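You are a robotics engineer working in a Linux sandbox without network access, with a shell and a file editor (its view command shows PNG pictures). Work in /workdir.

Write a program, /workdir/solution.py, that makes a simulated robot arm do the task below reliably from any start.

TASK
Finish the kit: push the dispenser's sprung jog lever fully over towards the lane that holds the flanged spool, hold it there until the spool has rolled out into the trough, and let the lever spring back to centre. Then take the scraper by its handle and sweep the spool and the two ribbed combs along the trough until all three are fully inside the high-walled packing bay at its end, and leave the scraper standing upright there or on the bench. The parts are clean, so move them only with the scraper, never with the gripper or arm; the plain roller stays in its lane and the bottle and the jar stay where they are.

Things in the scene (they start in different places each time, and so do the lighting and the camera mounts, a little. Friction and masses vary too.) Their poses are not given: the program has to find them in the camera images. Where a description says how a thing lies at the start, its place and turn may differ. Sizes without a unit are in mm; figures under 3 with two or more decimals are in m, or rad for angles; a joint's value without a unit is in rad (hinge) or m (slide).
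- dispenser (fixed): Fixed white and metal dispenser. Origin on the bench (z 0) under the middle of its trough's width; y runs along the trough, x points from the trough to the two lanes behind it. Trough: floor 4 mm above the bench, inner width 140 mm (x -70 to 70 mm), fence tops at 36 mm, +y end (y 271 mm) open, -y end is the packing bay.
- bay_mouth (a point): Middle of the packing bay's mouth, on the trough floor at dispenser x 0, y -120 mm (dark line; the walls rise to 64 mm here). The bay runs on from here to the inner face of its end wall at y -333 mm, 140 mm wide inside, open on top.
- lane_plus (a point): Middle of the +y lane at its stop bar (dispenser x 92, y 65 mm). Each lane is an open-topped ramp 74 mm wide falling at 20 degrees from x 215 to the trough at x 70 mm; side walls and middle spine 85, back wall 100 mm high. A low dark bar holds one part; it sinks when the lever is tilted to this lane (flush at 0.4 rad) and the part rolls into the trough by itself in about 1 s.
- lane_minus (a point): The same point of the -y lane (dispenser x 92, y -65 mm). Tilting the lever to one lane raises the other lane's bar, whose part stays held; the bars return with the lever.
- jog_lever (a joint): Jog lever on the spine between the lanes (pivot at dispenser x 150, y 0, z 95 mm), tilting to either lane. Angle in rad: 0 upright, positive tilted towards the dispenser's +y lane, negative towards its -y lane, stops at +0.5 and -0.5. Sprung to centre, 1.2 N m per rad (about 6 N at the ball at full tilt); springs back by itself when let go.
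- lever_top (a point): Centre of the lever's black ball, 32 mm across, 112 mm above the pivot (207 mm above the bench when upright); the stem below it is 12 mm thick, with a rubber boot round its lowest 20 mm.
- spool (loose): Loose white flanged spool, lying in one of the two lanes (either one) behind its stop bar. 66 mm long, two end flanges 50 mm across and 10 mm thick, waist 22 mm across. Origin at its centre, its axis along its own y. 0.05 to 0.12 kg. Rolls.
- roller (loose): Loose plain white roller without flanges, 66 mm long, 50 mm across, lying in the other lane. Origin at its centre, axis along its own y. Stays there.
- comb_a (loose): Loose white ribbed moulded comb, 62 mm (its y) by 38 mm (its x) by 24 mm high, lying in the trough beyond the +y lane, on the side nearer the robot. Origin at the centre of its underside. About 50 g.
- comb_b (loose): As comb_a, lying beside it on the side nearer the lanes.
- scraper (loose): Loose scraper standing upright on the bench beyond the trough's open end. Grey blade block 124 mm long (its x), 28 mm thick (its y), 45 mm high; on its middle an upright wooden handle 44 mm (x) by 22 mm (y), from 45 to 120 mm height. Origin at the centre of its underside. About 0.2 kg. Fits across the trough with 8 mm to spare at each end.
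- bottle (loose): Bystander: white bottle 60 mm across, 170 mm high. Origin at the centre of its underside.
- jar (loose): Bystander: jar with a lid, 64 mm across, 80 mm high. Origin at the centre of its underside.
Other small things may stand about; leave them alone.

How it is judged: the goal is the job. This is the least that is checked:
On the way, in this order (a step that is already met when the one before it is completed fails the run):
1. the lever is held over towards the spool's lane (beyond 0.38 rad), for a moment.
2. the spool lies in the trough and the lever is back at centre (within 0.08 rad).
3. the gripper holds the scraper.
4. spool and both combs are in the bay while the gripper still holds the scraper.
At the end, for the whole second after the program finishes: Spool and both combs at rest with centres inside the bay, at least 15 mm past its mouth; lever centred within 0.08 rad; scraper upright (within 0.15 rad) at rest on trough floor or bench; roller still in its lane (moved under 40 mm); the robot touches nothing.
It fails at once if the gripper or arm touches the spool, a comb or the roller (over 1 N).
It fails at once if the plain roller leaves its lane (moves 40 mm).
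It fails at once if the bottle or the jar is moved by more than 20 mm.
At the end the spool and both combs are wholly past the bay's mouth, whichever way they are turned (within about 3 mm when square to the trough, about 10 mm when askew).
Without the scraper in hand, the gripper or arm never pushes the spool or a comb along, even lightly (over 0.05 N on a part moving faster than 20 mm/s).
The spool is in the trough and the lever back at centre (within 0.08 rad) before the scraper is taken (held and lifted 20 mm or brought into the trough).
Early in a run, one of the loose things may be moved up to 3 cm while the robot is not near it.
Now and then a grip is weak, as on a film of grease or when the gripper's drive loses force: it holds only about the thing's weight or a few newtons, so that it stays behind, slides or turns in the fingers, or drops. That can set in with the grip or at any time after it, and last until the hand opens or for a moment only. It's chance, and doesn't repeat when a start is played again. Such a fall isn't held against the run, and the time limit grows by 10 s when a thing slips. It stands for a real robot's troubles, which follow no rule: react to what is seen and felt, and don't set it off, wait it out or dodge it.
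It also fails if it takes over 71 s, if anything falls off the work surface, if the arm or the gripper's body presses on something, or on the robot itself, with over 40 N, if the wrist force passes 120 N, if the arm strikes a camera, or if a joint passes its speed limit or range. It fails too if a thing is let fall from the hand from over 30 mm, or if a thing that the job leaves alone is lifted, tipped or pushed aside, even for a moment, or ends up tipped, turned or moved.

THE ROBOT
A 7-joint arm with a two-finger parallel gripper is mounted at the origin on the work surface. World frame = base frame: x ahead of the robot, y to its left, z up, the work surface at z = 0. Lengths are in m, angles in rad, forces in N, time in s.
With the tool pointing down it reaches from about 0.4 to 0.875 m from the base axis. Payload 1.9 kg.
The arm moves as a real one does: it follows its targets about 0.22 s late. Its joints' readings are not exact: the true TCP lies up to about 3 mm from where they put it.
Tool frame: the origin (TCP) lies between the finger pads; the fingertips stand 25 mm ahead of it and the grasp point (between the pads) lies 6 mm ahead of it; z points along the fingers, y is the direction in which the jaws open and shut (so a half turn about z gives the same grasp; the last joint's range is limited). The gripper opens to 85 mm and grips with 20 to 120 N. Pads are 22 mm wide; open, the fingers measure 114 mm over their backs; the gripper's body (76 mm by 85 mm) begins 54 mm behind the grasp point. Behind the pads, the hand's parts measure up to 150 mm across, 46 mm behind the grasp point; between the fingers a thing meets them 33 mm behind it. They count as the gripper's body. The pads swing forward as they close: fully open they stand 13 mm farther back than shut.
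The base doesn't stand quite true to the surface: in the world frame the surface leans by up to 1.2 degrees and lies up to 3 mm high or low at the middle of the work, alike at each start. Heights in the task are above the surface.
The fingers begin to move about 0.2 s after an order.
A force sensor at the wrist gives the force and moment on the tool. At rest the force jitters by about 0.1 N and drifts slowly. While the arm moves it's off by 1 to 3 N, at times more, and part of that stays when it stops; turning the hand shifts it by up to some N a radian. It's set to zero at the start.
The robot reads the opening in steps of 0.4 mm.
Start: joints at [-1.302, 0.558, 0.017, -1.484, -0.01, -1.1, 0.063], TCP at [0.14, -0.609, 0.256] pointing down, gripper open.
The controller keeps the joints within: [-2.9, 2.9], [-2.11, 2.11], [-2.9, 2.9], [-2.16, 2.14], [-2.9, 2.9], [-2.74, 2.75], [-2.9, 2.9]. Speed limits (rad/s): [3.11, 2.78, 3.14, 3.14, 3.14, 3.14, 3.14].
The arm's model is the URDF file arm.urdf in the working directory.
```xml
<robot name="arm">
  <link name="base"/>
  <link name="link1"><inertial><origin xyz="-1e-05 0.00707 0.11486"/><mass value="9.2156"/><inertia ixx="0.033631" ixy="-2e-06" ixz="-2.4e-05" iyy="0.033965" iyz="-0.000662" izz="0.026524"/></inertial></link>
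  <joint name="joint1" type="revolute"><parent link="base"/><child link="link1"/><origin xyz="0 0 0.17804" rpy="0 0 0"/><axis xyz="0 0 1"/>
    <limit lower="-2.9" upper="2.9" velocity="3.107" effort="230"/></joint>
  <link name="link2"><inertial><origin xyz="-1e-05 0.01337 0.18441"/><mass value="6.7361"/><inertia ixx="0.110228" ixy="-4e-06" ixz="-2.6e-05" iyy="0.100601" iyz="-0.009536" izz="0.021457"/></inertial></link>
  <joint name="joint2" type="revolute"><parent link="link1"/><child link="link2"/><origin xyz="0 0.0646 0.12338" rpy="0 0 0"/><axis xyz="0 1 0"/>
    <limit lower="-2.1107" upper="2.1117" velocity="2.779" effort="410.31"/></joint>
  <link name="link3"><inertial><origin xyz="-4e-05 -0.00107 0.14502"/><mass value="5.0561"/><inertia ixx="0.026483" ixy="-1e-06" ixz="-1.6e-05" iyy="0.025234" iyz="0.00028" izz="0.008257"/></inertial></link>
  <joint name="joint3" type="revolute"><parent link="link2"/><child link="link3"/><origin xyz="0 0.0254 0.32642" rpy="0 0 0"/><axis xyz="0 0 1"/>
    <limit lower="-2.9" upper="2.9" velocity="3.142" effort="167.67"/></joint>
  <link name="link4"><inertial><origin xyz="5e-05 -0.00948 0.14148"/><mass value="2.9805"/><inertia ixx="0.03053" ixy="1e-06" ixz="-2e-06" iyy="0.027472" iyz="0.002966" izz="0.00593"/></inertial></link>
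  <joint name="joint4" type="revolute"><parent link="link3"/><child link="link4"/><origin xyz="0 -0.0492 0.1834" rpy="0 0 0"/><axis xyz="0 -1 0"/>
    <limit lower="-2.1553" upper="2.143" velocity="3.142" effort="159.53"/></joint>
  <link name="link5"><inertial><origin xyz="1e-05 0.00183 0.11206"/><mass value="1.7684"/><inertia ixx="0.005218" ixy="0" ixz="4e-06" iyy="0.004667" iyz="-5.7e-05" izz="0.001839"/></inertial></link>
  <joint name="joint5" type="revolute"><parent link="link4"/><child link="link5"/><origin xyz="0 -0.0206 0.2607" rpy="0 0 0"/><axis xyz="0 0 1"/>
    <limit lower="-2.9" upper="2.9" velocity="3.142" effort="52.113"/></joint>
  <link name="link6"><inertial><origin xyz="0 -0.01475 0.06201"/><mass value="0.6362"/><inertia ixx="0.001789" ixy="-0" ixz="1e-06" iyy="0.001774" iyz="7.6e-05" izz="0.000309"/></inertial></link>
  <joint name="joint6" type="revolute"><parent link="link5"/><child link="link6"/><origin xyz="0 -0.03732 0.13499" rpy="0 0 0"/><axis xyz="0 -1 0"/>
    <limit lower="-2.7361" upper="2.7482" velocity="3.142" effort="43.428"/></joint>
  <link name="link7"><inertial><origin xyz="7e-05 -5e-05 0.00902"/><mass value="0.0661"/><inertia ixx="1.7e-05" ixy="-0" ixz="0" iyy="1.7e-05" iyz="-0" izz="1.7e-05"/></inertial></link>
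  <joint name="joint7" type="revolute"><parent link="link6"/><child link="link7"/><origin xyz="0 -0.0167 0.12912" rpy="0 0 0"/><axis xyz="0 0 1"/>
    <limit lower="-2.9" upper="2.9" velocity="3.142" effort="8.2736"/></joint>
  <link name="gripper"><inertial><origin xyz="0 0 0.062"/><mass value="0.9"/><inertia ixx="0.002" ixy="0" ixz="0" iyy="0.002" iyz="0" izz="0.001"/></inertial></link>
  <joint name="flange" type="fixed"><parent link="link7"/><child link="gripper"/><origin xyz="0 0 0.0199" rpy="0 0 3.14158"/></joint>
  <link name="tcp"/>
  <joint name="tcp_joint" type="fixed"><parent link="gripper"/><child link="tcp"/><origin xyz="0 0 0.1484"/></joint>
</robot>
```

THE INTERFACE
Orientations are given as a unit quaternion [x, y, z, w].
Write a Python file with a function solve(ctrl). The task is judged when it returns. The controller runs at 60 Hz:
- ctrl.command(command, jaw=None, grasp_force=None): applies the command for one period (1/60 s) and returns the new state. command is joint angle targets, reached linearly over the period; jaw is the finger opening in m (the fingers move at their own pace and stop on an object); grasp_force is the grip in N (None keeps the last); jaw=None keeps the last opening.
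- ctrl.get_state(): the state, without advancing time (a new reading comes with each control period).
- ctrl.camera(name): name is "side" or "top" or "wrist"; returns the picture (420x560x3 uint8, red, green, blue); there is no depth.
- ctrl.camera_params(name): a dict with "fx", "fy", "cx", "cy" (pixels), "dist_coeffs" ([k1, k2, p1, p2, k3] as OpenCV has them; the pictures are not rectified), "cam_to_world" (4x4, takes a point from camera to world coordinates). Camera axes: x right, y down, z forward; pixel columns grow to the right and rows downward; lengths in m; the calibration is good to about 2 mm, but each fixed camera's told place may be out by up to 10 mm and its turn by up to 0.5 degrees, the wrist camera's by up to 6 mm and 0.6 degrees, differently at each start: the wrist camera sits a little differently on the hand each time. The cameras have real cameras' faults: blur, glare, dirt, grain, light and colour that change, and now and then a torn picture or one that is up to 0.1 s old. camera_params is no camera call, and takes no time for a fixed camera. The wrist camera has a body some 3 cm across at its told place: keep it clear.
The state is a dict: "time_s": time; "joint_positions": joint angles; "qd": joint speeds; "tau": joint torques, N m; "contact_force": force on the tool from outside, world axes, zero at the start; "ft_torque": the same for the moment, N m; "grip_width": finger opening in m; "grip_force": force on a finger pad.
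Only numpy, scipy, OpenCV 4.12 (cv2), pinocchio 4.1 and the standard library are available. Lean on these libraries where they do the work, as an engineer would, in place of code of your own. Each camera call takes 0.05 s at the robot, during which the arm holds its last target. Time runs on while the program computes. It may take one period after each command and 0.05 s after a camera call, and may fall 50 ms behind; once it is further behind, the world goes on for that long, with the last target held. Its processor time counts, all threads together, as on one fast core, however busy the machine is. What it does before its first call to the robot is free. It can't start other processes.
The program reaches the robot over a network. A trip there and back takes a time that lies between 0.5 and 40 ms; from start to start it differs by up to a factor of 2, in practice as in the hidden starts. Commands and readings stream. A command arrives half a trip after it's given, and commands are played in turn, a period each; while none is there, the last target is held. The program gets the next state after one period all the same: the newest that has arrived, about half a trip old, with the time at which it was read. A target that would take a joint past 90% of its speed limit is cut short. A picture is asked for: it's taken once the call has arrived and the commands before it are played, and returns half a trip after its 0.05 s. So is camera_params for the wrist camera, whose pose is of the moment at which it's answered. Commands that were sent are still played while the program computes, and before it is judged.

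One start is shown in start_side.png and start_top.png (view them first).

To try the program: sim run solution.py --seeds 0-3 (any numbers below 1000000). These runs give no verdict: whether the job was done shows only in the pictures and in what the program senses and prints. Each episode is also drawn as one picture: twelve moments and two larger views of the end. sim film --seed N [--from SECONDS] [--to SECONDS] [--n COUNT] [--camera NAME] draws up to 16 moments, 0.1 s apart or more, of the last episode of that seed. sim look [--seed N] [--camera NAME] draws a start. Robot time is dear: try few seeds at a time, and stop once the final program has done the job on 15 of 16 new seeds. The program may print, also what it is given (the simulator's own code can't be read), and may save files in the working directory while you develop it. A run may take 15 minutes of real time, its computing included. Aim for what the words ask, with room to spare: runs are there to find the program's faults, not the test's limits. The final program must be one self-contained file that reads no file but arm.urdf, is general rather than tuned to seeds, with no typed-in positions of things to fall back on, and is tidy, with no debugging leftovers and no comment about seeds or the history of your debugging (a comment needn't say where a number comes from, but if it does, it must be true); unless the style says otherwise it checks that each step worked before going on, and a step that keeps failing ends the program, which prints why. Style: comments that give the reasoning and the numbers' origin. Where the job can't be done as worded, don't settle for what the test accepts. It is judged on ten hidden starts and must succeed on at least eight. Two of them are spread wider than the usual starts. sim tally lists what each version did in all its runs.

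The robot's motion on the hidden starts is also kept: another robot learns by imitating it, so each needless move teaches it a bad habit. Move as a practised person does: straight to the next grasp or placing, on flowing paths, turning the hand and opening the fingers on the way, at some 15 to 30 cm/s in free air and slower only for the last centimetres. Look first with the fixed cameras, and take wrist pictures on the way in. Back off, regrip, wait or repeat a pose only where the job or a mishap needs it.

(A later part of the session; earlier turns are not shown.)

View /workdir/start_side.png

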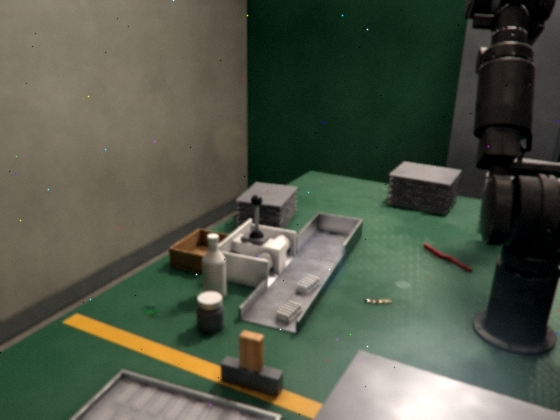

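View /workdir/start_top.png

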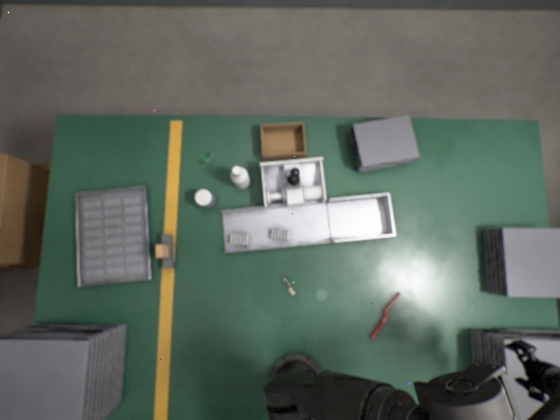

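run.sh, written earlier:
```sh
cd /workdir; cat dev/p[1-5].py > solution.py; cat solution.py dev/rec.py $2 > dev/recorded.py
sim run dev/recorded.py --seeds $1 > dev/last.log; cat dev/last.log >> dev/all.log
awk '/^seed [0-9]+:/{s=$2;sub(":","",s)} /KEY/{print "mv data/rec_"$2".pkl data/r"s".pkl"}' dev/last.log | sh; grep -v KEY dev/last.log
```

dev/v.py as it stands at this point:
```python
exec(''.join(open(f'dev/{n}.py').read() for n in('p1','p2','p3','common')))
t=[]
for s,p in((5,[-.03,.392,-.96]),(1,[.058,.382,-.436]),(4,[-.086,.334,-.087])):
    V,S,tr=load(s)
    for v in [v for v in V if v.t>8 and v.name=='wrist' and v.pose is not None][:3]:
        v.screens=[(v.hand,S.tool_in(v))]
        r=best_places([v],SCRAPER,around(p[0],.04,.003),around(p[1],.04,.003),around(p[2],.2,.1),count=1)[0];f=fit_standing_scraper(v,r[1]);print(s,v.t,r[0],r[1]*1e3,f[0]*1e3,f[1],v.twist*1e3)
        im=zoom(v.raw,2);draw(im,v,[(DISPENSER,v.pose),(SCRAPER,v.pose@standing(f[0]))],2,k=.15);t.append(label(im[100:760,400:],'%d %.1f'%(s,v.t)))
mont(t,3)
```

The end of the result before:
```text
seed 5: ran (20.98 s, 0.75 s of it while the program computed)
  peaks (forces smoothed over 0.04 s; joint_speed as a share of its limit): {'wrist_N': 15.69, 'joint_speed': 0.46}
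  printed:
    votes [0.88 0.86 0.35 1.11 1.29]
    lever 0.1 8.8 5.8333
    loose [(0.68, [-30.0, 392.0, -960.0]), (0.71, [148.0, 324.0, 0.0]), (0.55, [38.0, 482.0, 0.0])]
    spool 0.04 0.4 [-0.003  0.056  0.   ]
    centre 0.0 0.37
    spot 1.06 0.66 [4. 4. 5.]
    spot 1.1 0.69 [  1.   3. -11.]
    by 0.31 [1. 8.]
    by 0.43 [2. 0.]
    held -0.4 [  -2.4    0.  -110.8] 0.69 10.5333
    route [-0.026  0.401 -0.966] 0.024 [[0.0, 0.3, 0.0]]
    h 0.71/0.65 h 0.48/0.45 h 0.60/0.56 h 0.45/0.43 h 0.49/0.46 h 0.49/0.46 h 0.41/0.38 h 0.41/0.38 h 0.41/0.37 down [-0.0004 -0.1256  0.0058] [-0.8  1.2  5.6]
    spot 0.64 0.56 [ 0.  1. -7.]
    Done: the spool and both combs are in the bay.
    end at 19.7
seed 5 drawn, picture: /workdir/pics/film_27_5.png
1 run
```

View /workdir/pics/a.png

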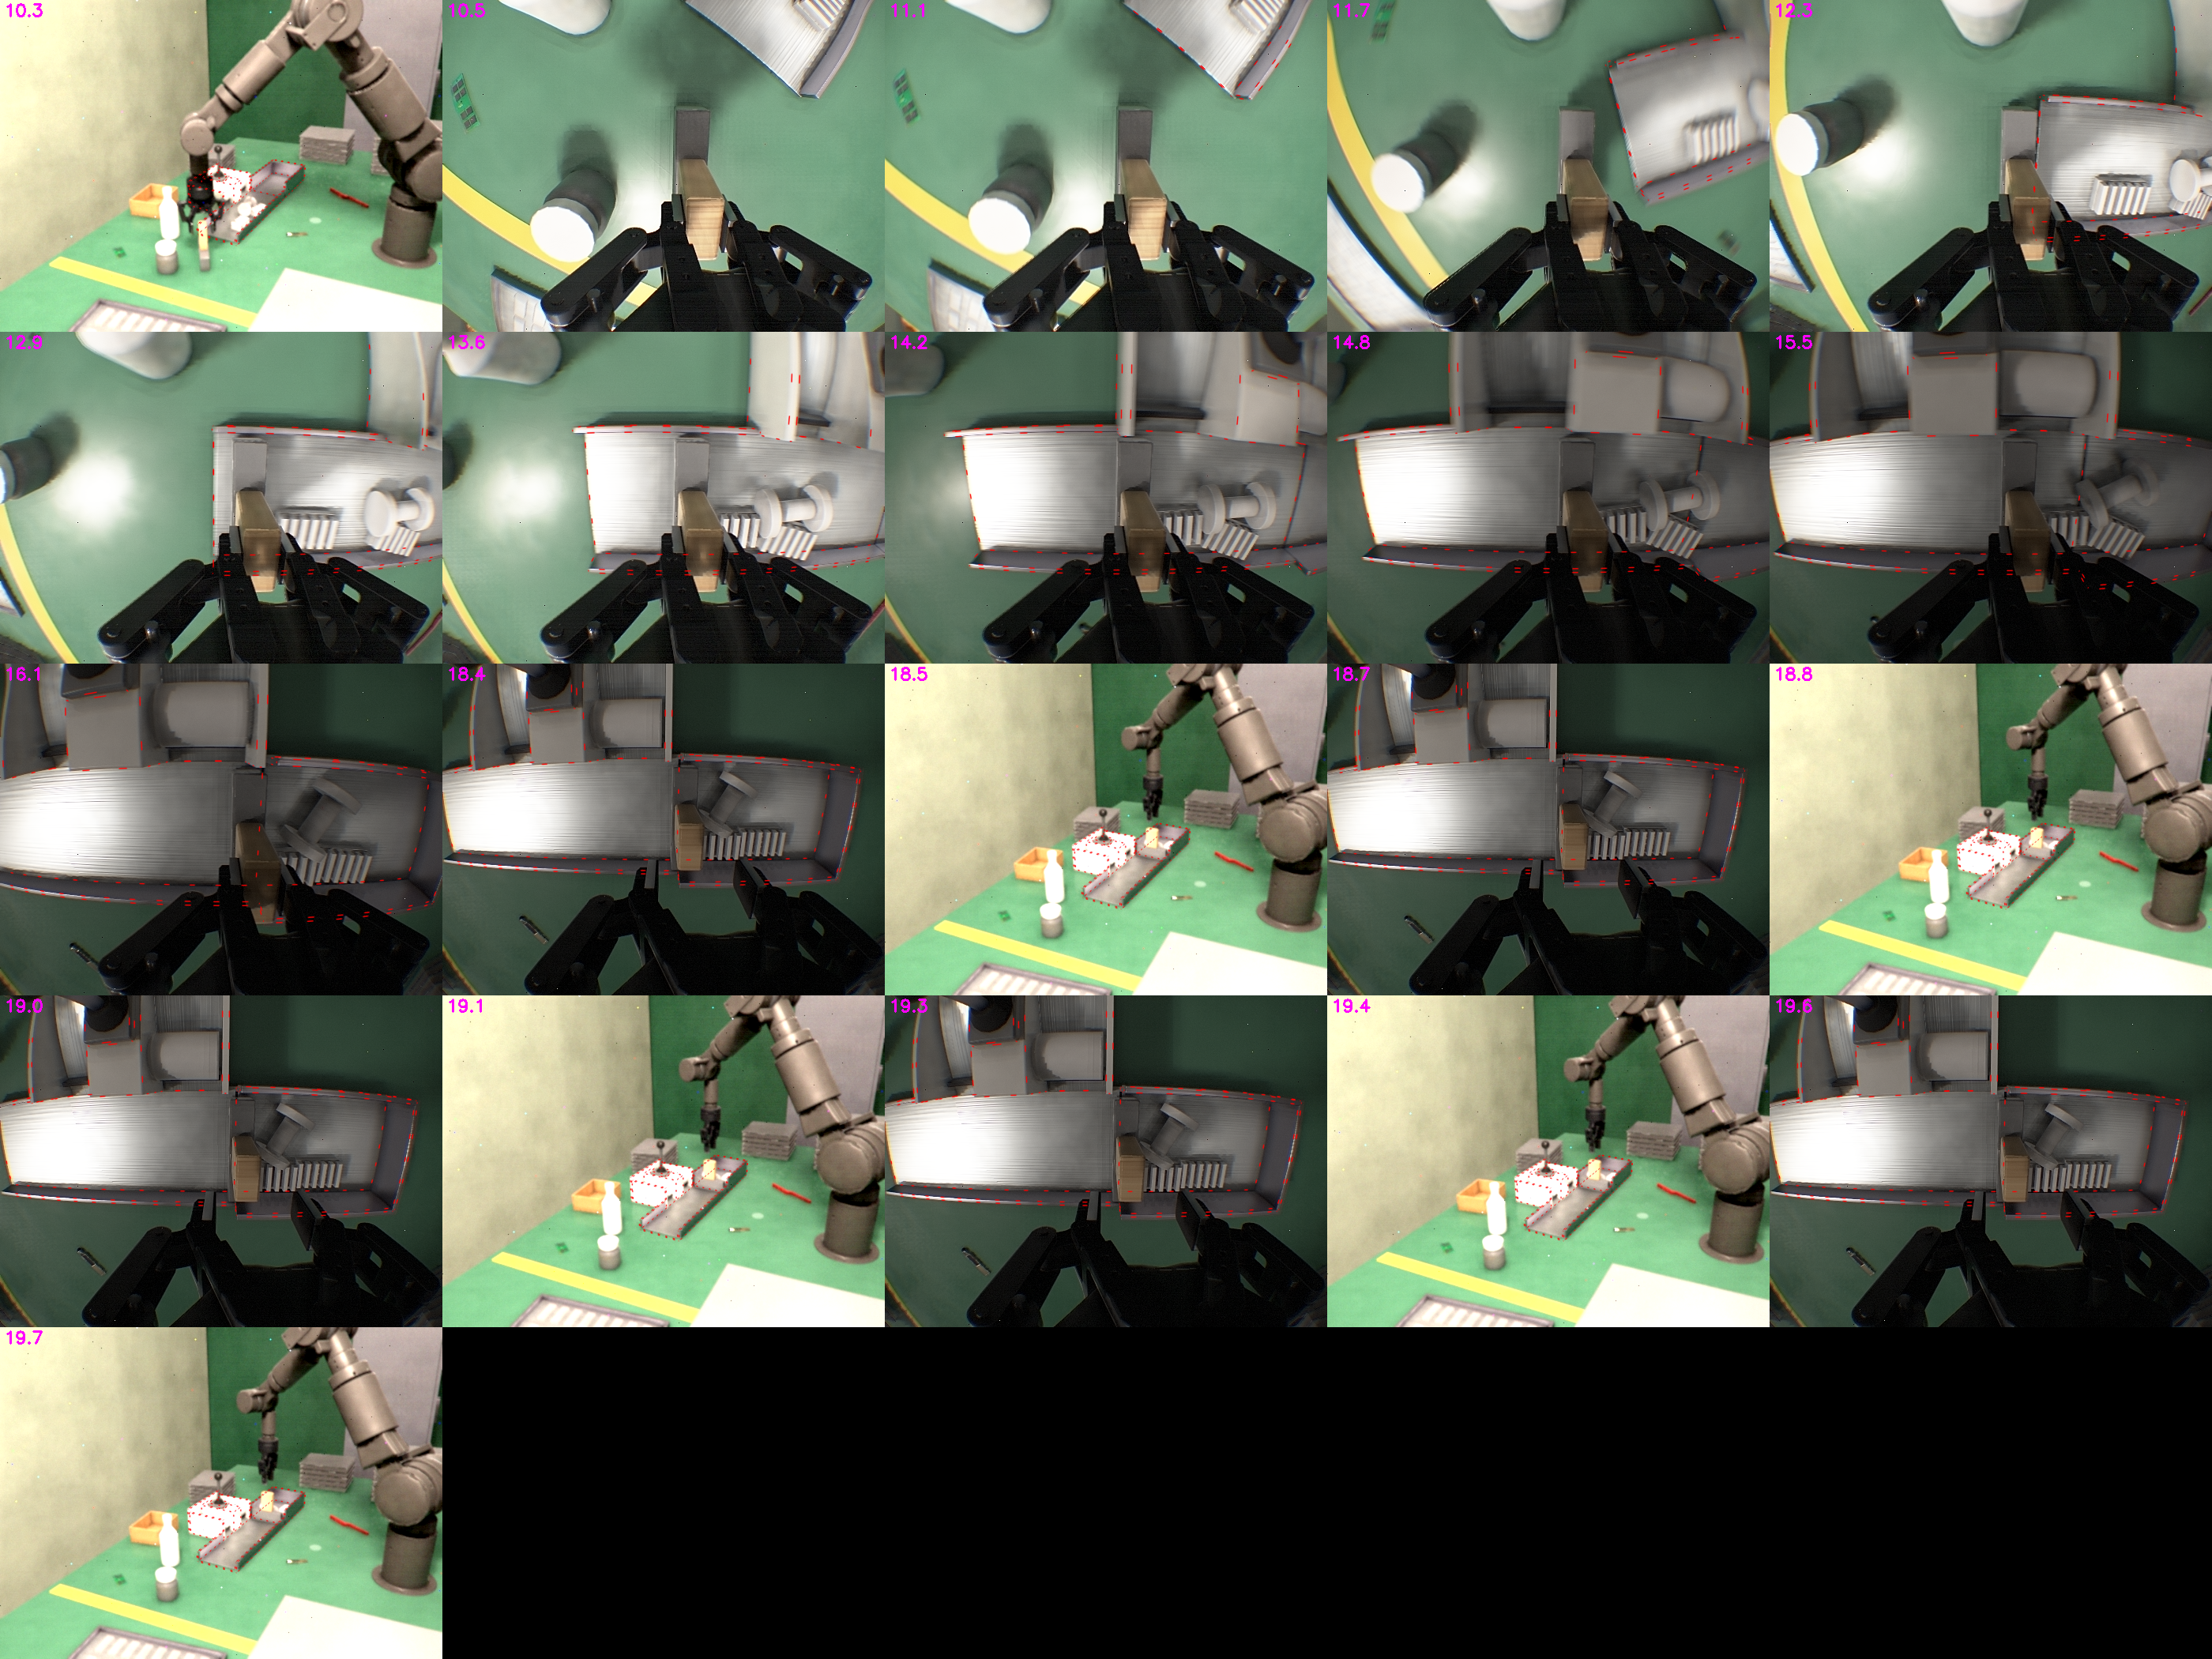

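```bash
cd /workdir; sh dev/run.sh 6-11; sh dev/run.sh 4; cat > dev/ends.py <<'E'
exec(''.join(open(f'dev/{n}.py').read() for n in('p1','p2','p3','common')))
t=[]
for s in sys.argv[1:]:
    d=pickle.load(open(f'data/r{s}.pkl','rb'))['views']
    w=[v for v in d if v['name']=='wrist'][-1]['raw'];sd=[v['raw'] for v in d if v['name']=='side']
    g=lambda a:(255*(a/255)**np.clip(np.log(.45)/np.log(a.mean()/255),.5,1.6)).astype(np.uint8)
    t.append(np.hstack([label(g(w[:300]),s),g(sd[-1][120:,130:450])]))
mont(t,2)
E
python dev/ends.py 4 6 7 8 9 10 11
```

View /workdir/pics/a.png

```text
seed 6: ran (22.3 s, 0.72 s of it while the program computed)
  peaks (forces smoothed over 0.04 s; joint_speed as a share of its limit): {'wrist_N': 17.36, 'joint_speed': 0.42}
  printed:
    votes [0.08 0.13 0.17 0.29 0.75]
    lever -2.6 12.0 6.25
    loose [(0.72, [-120.0, 392.0, -785.0]), (0.52, [284.0, 174.0, 0.0]), (0.57, [190.0, 338.0, 0.0])]
    spool 0.06 0.39 [-0.003  0.056 -0.25 ]
    centre 0.0 0.38
    spot 0.8 0.41 [ 0.  3. 99.]
    spot 0.82 0.62 [ -1.   4. -52.]
    by 0.23 [1. 1.]
    by 0.32 [-1. -1.]
    held 0.1 [  -0.9    0.  -110.8] 0.52 11.2333
    route [-0.121  0.4   -0.738] 0.024 [[0.0, 0.3, 0.0]]
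    h 0.52/0.48 h 0.41/0.38 h 0.37/0.34 h 0.57/0.53 h 0.52/0.51 h 0.50/0.48 h 0.51/0.49 h 0.61/0.56 h 0.60/0.54 down [ 0.0012 -0.1263  0.0035] [-0.4  0.4 -1.5]
    spot 0.77 0.51 [3. 1. 6.]
    Done: the spool and both combs are in the bay.
    end at 21.0
seed 7: ran (25.77 s, 0.85 s of it while the program computed)
  peaks (forces smoothed over 0.04 s; joint_speed as a share of its limit): {'wrist_N': 18.48, 'joint_speed': 0.2}
  printed:
    votes [-0.9  -1.3  -0.65 -1.51 -1.43]
    lever -1.0 10.0 6.2
    loose [(0.91, [-164.0, 400.0, 87.0]), (0.56, [182.0, 240.0, 0.0]), (0.75, [64.0, 368.0, 0.0])]
    spool 0.07 0.54 [ 0.021 -0.071  0.   ]
    centre -0.02 0.37
    spot 0.87 0.51 [ 2.  0. -7.]
    spot 0.96 0.73 [-6.  4. -7.]
    by 0.34 [-4.  2.]
    by 0.36 [-2. -4.]
    held -0.5 [  -0.5    0.  -110.8] 0.75 11.3833
    route [-0.168  0.404  0.073] 0.024 [[-0.044, 0.317, 0.0], [0.0, 0.3, 0.0]]
    h 0.77/0.77 h 0.70/0.72 h 0.69/0.71 h 0.63/0.65 h 0.61/0.63 h 0.55/0.57 JAM 15.275 [-2.98244747 10.90744591 -1.44293268] [-0.00064936  0.08735195 -0.00191553]
    the sweep met resistance; backing off and pushing again
    h 0.54/0.58 h 0.57/0.61 h 0.63/0.66 h 0.60/0.64 h 0.53/0.58 h 0.52/0.55 h 0.51/0.54 h 0.53/0.57 h 0.50/0.53 h 0.46/0.50 down [ 0.001  -0.1259  0.0035] [-0.4  0.1 -1.6]
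    spot 0.75 0.6 [5. 1. 7.]
    Done: the spool and both combs are in the bay.
    end at 24.5
seed 8: ran (22.27 s, 0.79 s of it while the program computed)
  peaks (forces smoothed over 0.04 s; joint_speed as a share of its limit): {'wrist_N': 11.2, 'joint_speed': 0.2}
  printed:
    votes [0.29 0.78 0.23 1.03 1.22]
    lever -0.3 8.4 5.9917
    loose [(0.89, [18.0, 458.0, 698.0]), (0.66, [214.0, 266.0, 0.0]), (0.74, [172.0, 412.0, 0.0])]
    spool 0.21 0.46 [-0.003  0.059  0.   ]
    centre 0.0 0.37
    spot 0.88 0.55 [-11.  -1.  39.]
    spot 1.04 0.71 [ 1. -2.  5.]
    by 0.39 [-3.  6.]
    by 0.33 [-6.  4.]
    held -0.2 [   0.3    0.  -110.8] 0.63 11.05
    route [0.009 0.456 0.742] 0.024 [[0.0, 0.3, 0.0]]
    h 0.67/0.65 h 0.67/0.62 h 0.66/0.62 h 0.67/0.63 h 0.66/0.61 h 0.61/0.58 h 0.58/0.55 h 0.60/0.58 h 0.58/0.57 down [ 0.0008 -0.1262  0.0035] [ 0.1  0.1 -2.7]
    spot 0.85 0.73 [ 2.  1. -1.]
    Done: the spool and both combs are in the bay.
    end at 20.9
seed 9: ran (22.09 s, 1.13 s of it while the program computed)
  peaks (forces smoothed over 0.04 s; joint_speed as a share of its limit): {'wrist_N': 15.66, 'joint_speed': 0.29}
  printed:
    votes [0.73 0.43 0.25 0.87 1.01]
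    lever -0.9 8.4 6.325
    loose [(0.61, [96.0, 442.0, 873.0]), (0.45, [150.0, 342.0, 0.0]), (0.31, [248.0, 124.0, 0.0])]
    spool 0.1 0.59 [-0.009  0.065 -0.25 ]
    centre 0.0 0.39
    spot 1.06 0.58 [-5.  8. 33.]
    spot 1.07 0.68 [-1. -1. -3.]
    by 0.13 [  2. -19.]
    by 0.24 [ -1. -22.]
    held -0.4 [  -1.9    1.  -110.7] 0.6 11.3333
    route [0.089 0.449 0.903] 0.024 [[0.0, 0.3, 0.0]]
    h 0.59/0.61 h 0.64/0.61 h 0.58/0.56 h 0.43/0.46 h 0.49/0.48 h 0.50/0.48 h 0.42/0.44 h 0.49/0.46 h 0.48/0.46 down [-0.0004 -0.1258  0.006 ] [-1.7  1.1  7.7]
    spot 0.8 0.42 [ 2.  2. 54.]
    Done: the spool and both combs are in the bay.
    end at 20.8
seed 10: ran (28.81 s, 0.68 s of it while the program computed)
  peaks (forces smoothed over 0.04 s; joint_speed as a share of its limit): {'wrist_N': 48.85, 'joint_speed': 0.46}
  printed:
    votes [-0.74 -0.45 -0.25 -0.84 -1.04]
    lever -1.9 11.6 5.7083
    loose [(0.8, [74.0, 480.0, -1571.0]), (0.68, [190.0, 352.0, 0.0]), (0.54, [146.0, 494.0, 0.0])]
    spool 0.04 0.78 [ 0.018 -0.074  0.   ]
    centre -0.02 0.2
    spot 1.03 0.52 [ 1.  2. 19.]
    spot 1.02 0.59 [ -1.   5. -19.]
    by 0.28 [-1.  1.]
    by 0.28 [4. 0.]
    held -0.2 [  -0.7    0.  -111. ] 0.7 10.6333
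    route [ 0.075  0.488 -1.572] 0.024 [[0.0, 0.3, 0.0]]
    h 0.69/0.66 h 0.66/0.64 h 0.57/0.54 h 0.61/0.57 h 0.69/0.66 h 0.65/0.62 h 0.56/0.53 h 0.53/0.50 JAM 15.825 [-1.60032841 12.411042   -0.29000281] [-0.00094478 -0.02764611  0.00401832]
    the sweep met resistance; backing off and pushing again
    h 0.39/0.40 h 0.55/0.55 JAM 17.0583 [-3.78318356 11.55289982 -0.3492568 ] [-0.0022323  -0.04101537  0.24413395]
    the sweep met resistance; backing off and pushing again
    h 0.43/0.47 h 0.37/0.44 the scraper has moved in the fingers; taking the scraper again
    down [-0.0024 -0.0251 -0.0003] [-1.2 24.2  7. ]
    spot 0.69 0.57 [ 6.  3. 49.]
    held -0.6 [  -0.6    0.  -110.5] 0.51 19.25
    h 0.49/0.54 h 0.49/0.49 JAM 19.9 [ 1.64455742  9.68301338 16.04177416] [-0.00192971 -0.02818333  0.02622767]
    the sweep met resistance; backing off and pushing again
    h 0.37/0.41 h 0.36/0.42 the scraper has moved in the fingers; taking the scraper again
    down [-0.0002 -0.0131 -0.012 ] [ 0.5 -0.4 -1.7]
    spot 0.74 0.72 [1. 2. 1.]
    held 0.3 [   0.8    1.  -110.6] 0.53 22.45
    h 0.50/0.46 JAM 23.275 [-2.14618973 11.68020897 -0.19228101] [-0.00569489 -0.028359    0.0241969 ]
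    the sweep met resistance; backing off and pushing again
    h 0.51/0.53 h 0.51/0.48 JAM 24.55 [-2.93493898  9.400975    1.16557182] [-0.00247947 -0.04115425  0.2399556 ]
    the sweep met resistance; backing off and pushing again
    h 0.50/0.50 JAM 25.2667 [-0.68739342  8.8577352  -0.701694  ] [ 0.00336229 -0.02418772 -0.0186988 ]
    the sweep met resistance; backing off and pushing again
    h 0.47/0.48 h 0.46/0.47 JAM 26.775 [-2.71085122  9.05688735  1.02229415] [-0.00171628 -0.04490786  0.31221407]
    the sweep met resistance; backing off and pushing again
    h 0.42/0.42 JAM 27.4333 [-1.35735598 12.17231553 -2.24839607] [ 0.00255049 -0.02853016  0.04885354]
    the sweep met resistance; backing off and pushing again
    Stopped: the parts stay jammed in the trough.
    end at 27.5
seed 11: ran (23.4 s, 0.74 s of it while the program computed)
  peaks (forces smoothed over 0.04 s; joint_speed as a share of its limit): {'wrist_N': 14.45, 'joint_speed': 0.18}
  printed:
    votes [0.04 0.36 0.32 0.75 1.07]
    lever -2.0 10.8 6.3583
    loose [(0.68, [-130.0, 356.0, 524.0]), (0.49, [126.0, 344.0, 0.0]), (0.35, [202.0, 254.0, 0.0])]
    spool 0.13 0.25 [-0.027  0.059  0.5  ]
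    centre 0.0 0.35
    spot 0.7 0.39 [-11.  -8.  28.]
    spot 0.86 0.68 [-13.  -6.  39.]
    spot 0.75 0.43 [8. 4. 5.]
    by 0.08 [-14.  17.]
    by 0.09 [-18.  19.]
    held -0.3 [  -6.3    0.  -110.8] 0.44 12.2167
    route [-0.14   0.351  0.568] 0.024 [[0.0, 0.3, 0.0]]
    h 0.61/0.54 h 0.48/0.45 h 0.52/0.51 h 0.55/0.52 h 0.56/0.53 h 0.53/0.51 h 0.53/0.47 h 0.51/0.46 h 0.50/0.47 down [ 0.0011 -0.126   0.0035] [-0.2  0.2 -1.9]
    spot 0.76 0.65 [-2.  1. -7.]
    Done: the spool and both combs are in the bay.
    end at 22.1
seed 6 drawn, picture: /workdir/pics/film_33_6.png
seed 7 drawn, picture: /workdir/pics/film_33_7.png
seed 8 drawn, picture: /workdir/pics/film_33_8.png
seed 9 drawn, picture: /workdir/pics/film_33_9.png
seed 10 drawn, picture: /workdir/pics/film_33_10.png
seed 11 drawn, picture: /workdir/pics/film_33_11.png
6 run
seed 4: ran (22.03 s, 0.71 s of it while the program computed)
  peaks (forces smoothed over 0.04 s; joint_speed as a share of its limit): {'wrist_N': 13.67, 'joint_speed': 0.19}
  printed:
    votes [-0.11 -0.78 -0.22 -0.74 -0.36]
    lever 0.3 11.7 6.075
    loose [(0.79, [-86.0, 334.0, -87.0]), (0.66, [134.0, 192.0, 0.0]), (0.69, [50.0, 338.0, 0.0])]
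    spool 0.05 0.55 [ 0.03  -0.077  0.   ]
    centre 0.0 0.27
    spot 0.86 0.43 [ -0.   5. -46.]
    spot 0.91 0.68 [ -1.   5. -16.]
    by 0.4 [0. 4.]
    by 0.29 [2. 1.]
    held -0.9 [  -1.9    1.  -110.9] 0.59 10.7917
    route [-0.088  0.344 -0.147] 0.05 [[-0.044, 0.295, -0.074], [0.0, 0.285, 0.0]]
    h 0.60/0.59 h 0.56/0.56 h 0.63/0.63 h 0.64/0.62 h 0.66/0.63 h 0.64/0.63 h 0.62/0.61 h 0.61/0.59 h 0.59/0.57 h 0.56/0.56 down [ 0.0007 -0.1265  0.0035] [ 0.3  0.6 -1.4]
    spot 0.76 0.5 [ 1. -1. 33.]
    Done: the spool and both combs are in the bay.
    end at 20.7
seed 4 drawn, picture: /workdir/pics/film_34_4.png
1 run
```

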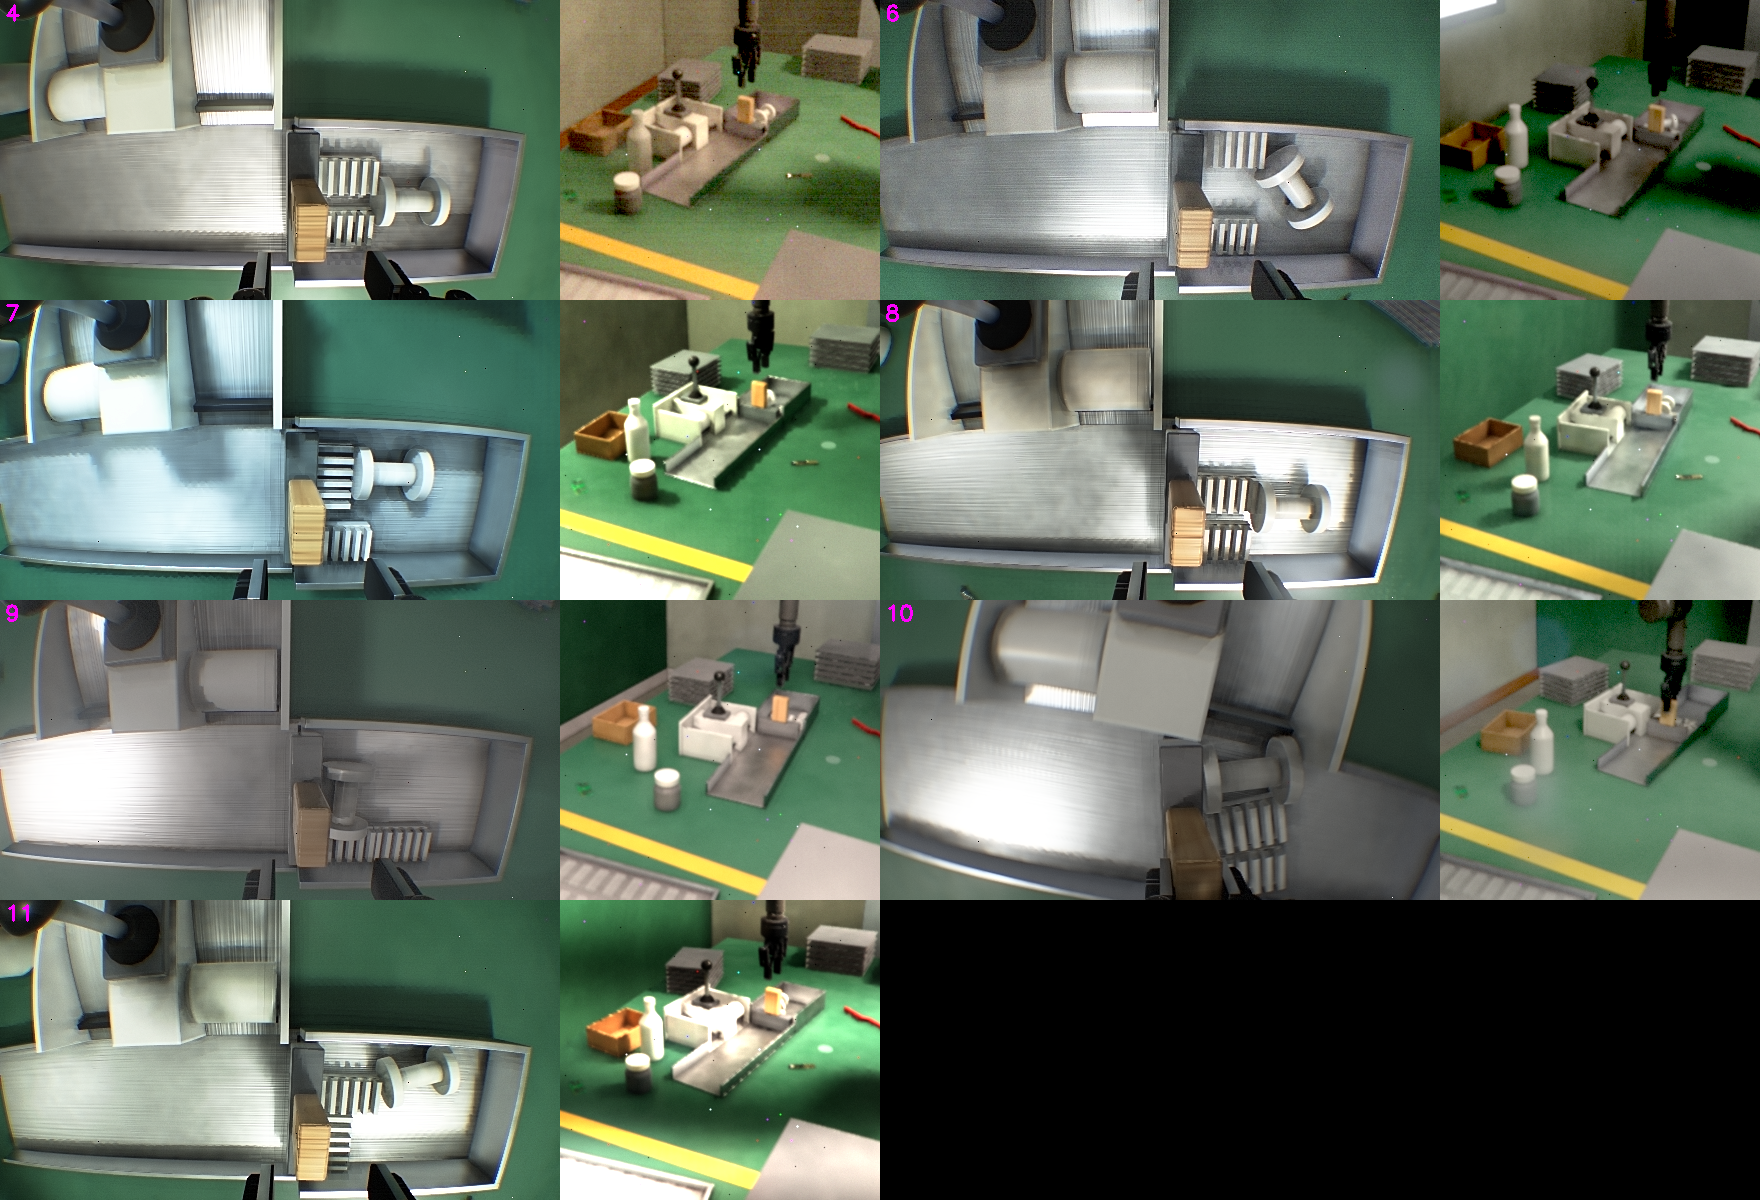

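```bash
cd /workdir; cat > dev/v.py <<'E'
exec(''.join(open(f'dev/{n}.py').read() for n in('p1','p2','p3','common')))
t=[]
g=lambda a:(255*(a/255)**np.clip(np.log(.45)/np.log(a.mean()/255),.5,1.6)).astype(np.uint8)
for s,a,b in((10,13,19.3),(7,14,17.8)):
    V,S,tr=load(s)
    t+=[label(g(v.raw[60:360,220:]),'%d %.1f'%(s,v.t)) for v in V if a<v.t<b and v.name=='wrist']
    if s==10: trace(tr,15.5,17.6,3)
mont(t,6);t=[]
for s in(9,11):
    V,S,tr=load(s);i=[k for k,v in enumerate(V) if v.name=='top'][1]
    t+=[V[i].raw,V[i+1].raw]
t+=[v.raw for v in V if 8.5<v.t<12.5 and v.name=='wrist']
mont(t,4,'b')
E
python dev/v.py
```

View /workdir/pics/a.png

View /workdir/pics/b.png

```text
15.57 [  0.7 -26.  120.    0. ] [  0.7  -0.8 120.   -0.7] [-0.2  0.4 -1.4] 21.4 43.9 [ 9. -1. -1.]
15.62 [  0.7 -34.  120.    0. ] [  0.7  -7.1 120.   -1. ] [ 0.1 -0.6 -1.5] 21.4 43.9 [ 0. -2. -0.]
15.68 [  0.7 -40.  120.    0. ] [  0.7 -12.7 119.9  -1.3] [-0.6 -0.6 -1.2] 21.4 43.9 [ 7. -1. -0.]
15.72 [  0.7 -46.  120.    0. ] [  0.7 -18.1 119.9  -0.9] [-1.1 -0.6 -0.7] 21.4 43.9 [7. 0. 1.]
15.78 [  0.7 -52.  120.    0. ] [  0.7 -23.6 119.9   0.1] [-0.8  1.1 -1.1] 21.4 43.5 [127.  40.  31.]
15.82 [  0.7 -58.  120.    0. ] [ -0.2 -27.6 119.6   4. ] [-1.6 12.4 -0.3] 21.4 52.7 [442.  61. 108.]
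15.88 [ -0.2 -27.6 119.6   4. ] [ -1.2 -30.9 119.    7.3] [-3.5 23.8  1.6] 21.4 70.7 [607. 110. 144.]
15.93 [ -0.2 -27.2 119.6   3.9] [ -1.9 -34.  118.4  11.4] [-6.2 32.4  3. ] 21.4 89.9 [957. 168. 224.]
15.97 [ -0.1 -24.7 119.6   3.5] [ -2.6 -34.6 117.7  11.1] [-9. 39.  4.] 21.4 90.9 [938. 184. 222.]
16.02 [  0.1 -20.2 119.7   2.7] [ -2.1 -33.6 117.7  10.8] [-7.6 35.2  2.9] 21.4 82.6 [790. 144. 187.]
16.07 [  0.3 -15.5 119.8   2.7] [ -1.3 -31.8 117.7   7. ] [-5.6 28.1  1.2] 21.4 71.2 [581. 111. 137.]
16.12 [  0.5 -11.9 119.9   8.1] [  0.9 -29.9 117.8   5.7] [-3.4 19.2 -1.1] 21.4 61.5 [387.  63.  92.]
16.18 [  0.6 -10.1 120.   21.9] [  3.4 -27.5 117.9   4.4] [-0.8  9.6 -2.6] 21.4 51.1 [111.  18.  25.]
16.23 [  0.7 -10.3 120.   45.1] [  5.3 -24.5 118.2   5.7] [ 1.1 -0.  -1.8] 21.4 48.5 [ -2. -11.  -0.]
16.27 [  0.7 -12.3 120.   76.4] [  5.2 -21.  118.3   9.3] [ 1.3 -0.4 -1.4] 21.4 48.5 [ 4. -5.  2.]
16.32 [  0.7 -17.1 120.  136.3] [  4.1 -18.1 118.5  15. ] [ 0.2  0.3 -2.1] 21.4 48.5 [5. 0. 2.]
16.45 [  0.7 -22.1 120.  196.8] [  2.6 -15.2 119.7  64.5] [ 0.1  0.3 -1.7] 21.4 48.4 [ 1. -4.  1.]
16.50 [  0.7 -25.1 120.  233.1] [  2.5 -15.3 119.9  88. ] [ 0.4 -0.3 -1.7] 21.4 48.4 [ 2. -2.  1.]
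16.55 [  0.7 -28.1 120.  264.5] [  2.5 -15.3 120.  117.6] [ 0.2 -0.1 -1.5] 21.4 48.4 [ 4. -3. -1.]
16.60 [  0.7 -30.9 120.  282.4] [  2.3 -15.9 120.  150.2] [ 0.4  0.6 -1.6] 21.4 48.4 [ 6. -3.  2.]
16.65 [  0.7 -33.5 120.  284.5] [  1.8 -17.7 120.1 182.3] [-0.1  0.6 -1.4] 21.4 48.4 [ 4. -2.  1.]
16.70 [  0.7 -36.1 120.  275.2] [  1.  -20.1 120.1 211.4] [-0.1 -0.3 -1. ] 21.4 45.0 [19.  7. -5.]
16.75 [  0.7 -38.6 120.  263.8] [  0.2 -22.9 120.2 234.4] [-0.1  0.4 -1.2] 21.8 20.7 [ 4. -5.  0.]
16.80 [  0.7 -41.1 120.  252.3] [ -0.7 -25.7 120.3 249.5] [ 0.2  0.6 -1.3] 21.8 16.5 [ 2. -1.  0.]
16.85 [  0.7 -43.6 120.  240.8] [ -1.3 -28.6 120.4 257.1] [-0.3  0.9 -1.7] 21.4 51.0 [-5. 15. -0.]
16.90 [  0.7 -46.1 120.  229.3] [ -1.2 -31.7 120.8 258.4] [-0.4  0.2 -1.9] 21.4 50.3 [7. 1. 1.]
16.95 [  0.7 -50.2 120.  210.2] [ -1.5 -34.6 120.8 255.6] [-1.6  3.6 -1.7] 21.4 50.4 [142.  71.  15.]
17.07 [ -0.1 -49.3 120.1 211.3] [ -2.  -41.3 120.1 243. ] [-4.3 14.8  0.8] 21.4 54.3 [488.  93. 113.]
17.12 [ -1.5 -40.8 120.3 244.1] [ -2.3 -42.4 119.5 237. ] [-5.3 19.5  3.5] 21.4 61.0 [544. 114. 123.]
17.18 [ -1.5 -40.5 120.3 240.4] [ -2.8 -43.1 119.2 232.9] [-7.3 24.3  8.2] 21.4 66.0 [650. 112. 145.]
17.23 [ -1.4 -39.1 120.3 226.5] [ -2.7 -43.  119.2 233. ] [-8.  25.5 11.2] 21.4 65.2 [612. 131. 138.]
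17.27 [ -1.1 -36.5 120.3 199.1] [ -2.7 -43.  119.1 233. ] [-8.8 24.7 13. ] 21.4 65.4 [611. 136. 139.]
17.32 [ -0.8 -32.6 120.2 159.1] [ -2.7 -42.8 119.1 233.3] [-9. 24. 13.] 21.4 64.5 [584. 131. 134.]
17.38 [ -0.3 -28.  120.2 111.5] [ -2.4 -42.  119.1 227.3] [-8.1 21.9 12.5] 21.4 62.5 [530. 102. 124.]
17.43 [  0.1 -23.7 120.1  63.4] [ -1.8 -40.6 119.1 213.1] [-6.  19.3 12. ] 21.4 60.0 [459.  71. 111.]
17.48 [  0.4 -21.1 120.   18.1] [ -0.7 -38.5 119.2 190.3] [-4.4 16.3 10.7] 21.4 57.5 [394.  50.  97.]
17.52 [  0.6 -20.7 120.  -23.2] [  1.1 -35.8 119.4 160.5] [-2.4 14.4  5.8] 21.4 54.7 [319.  22.  79.]
```

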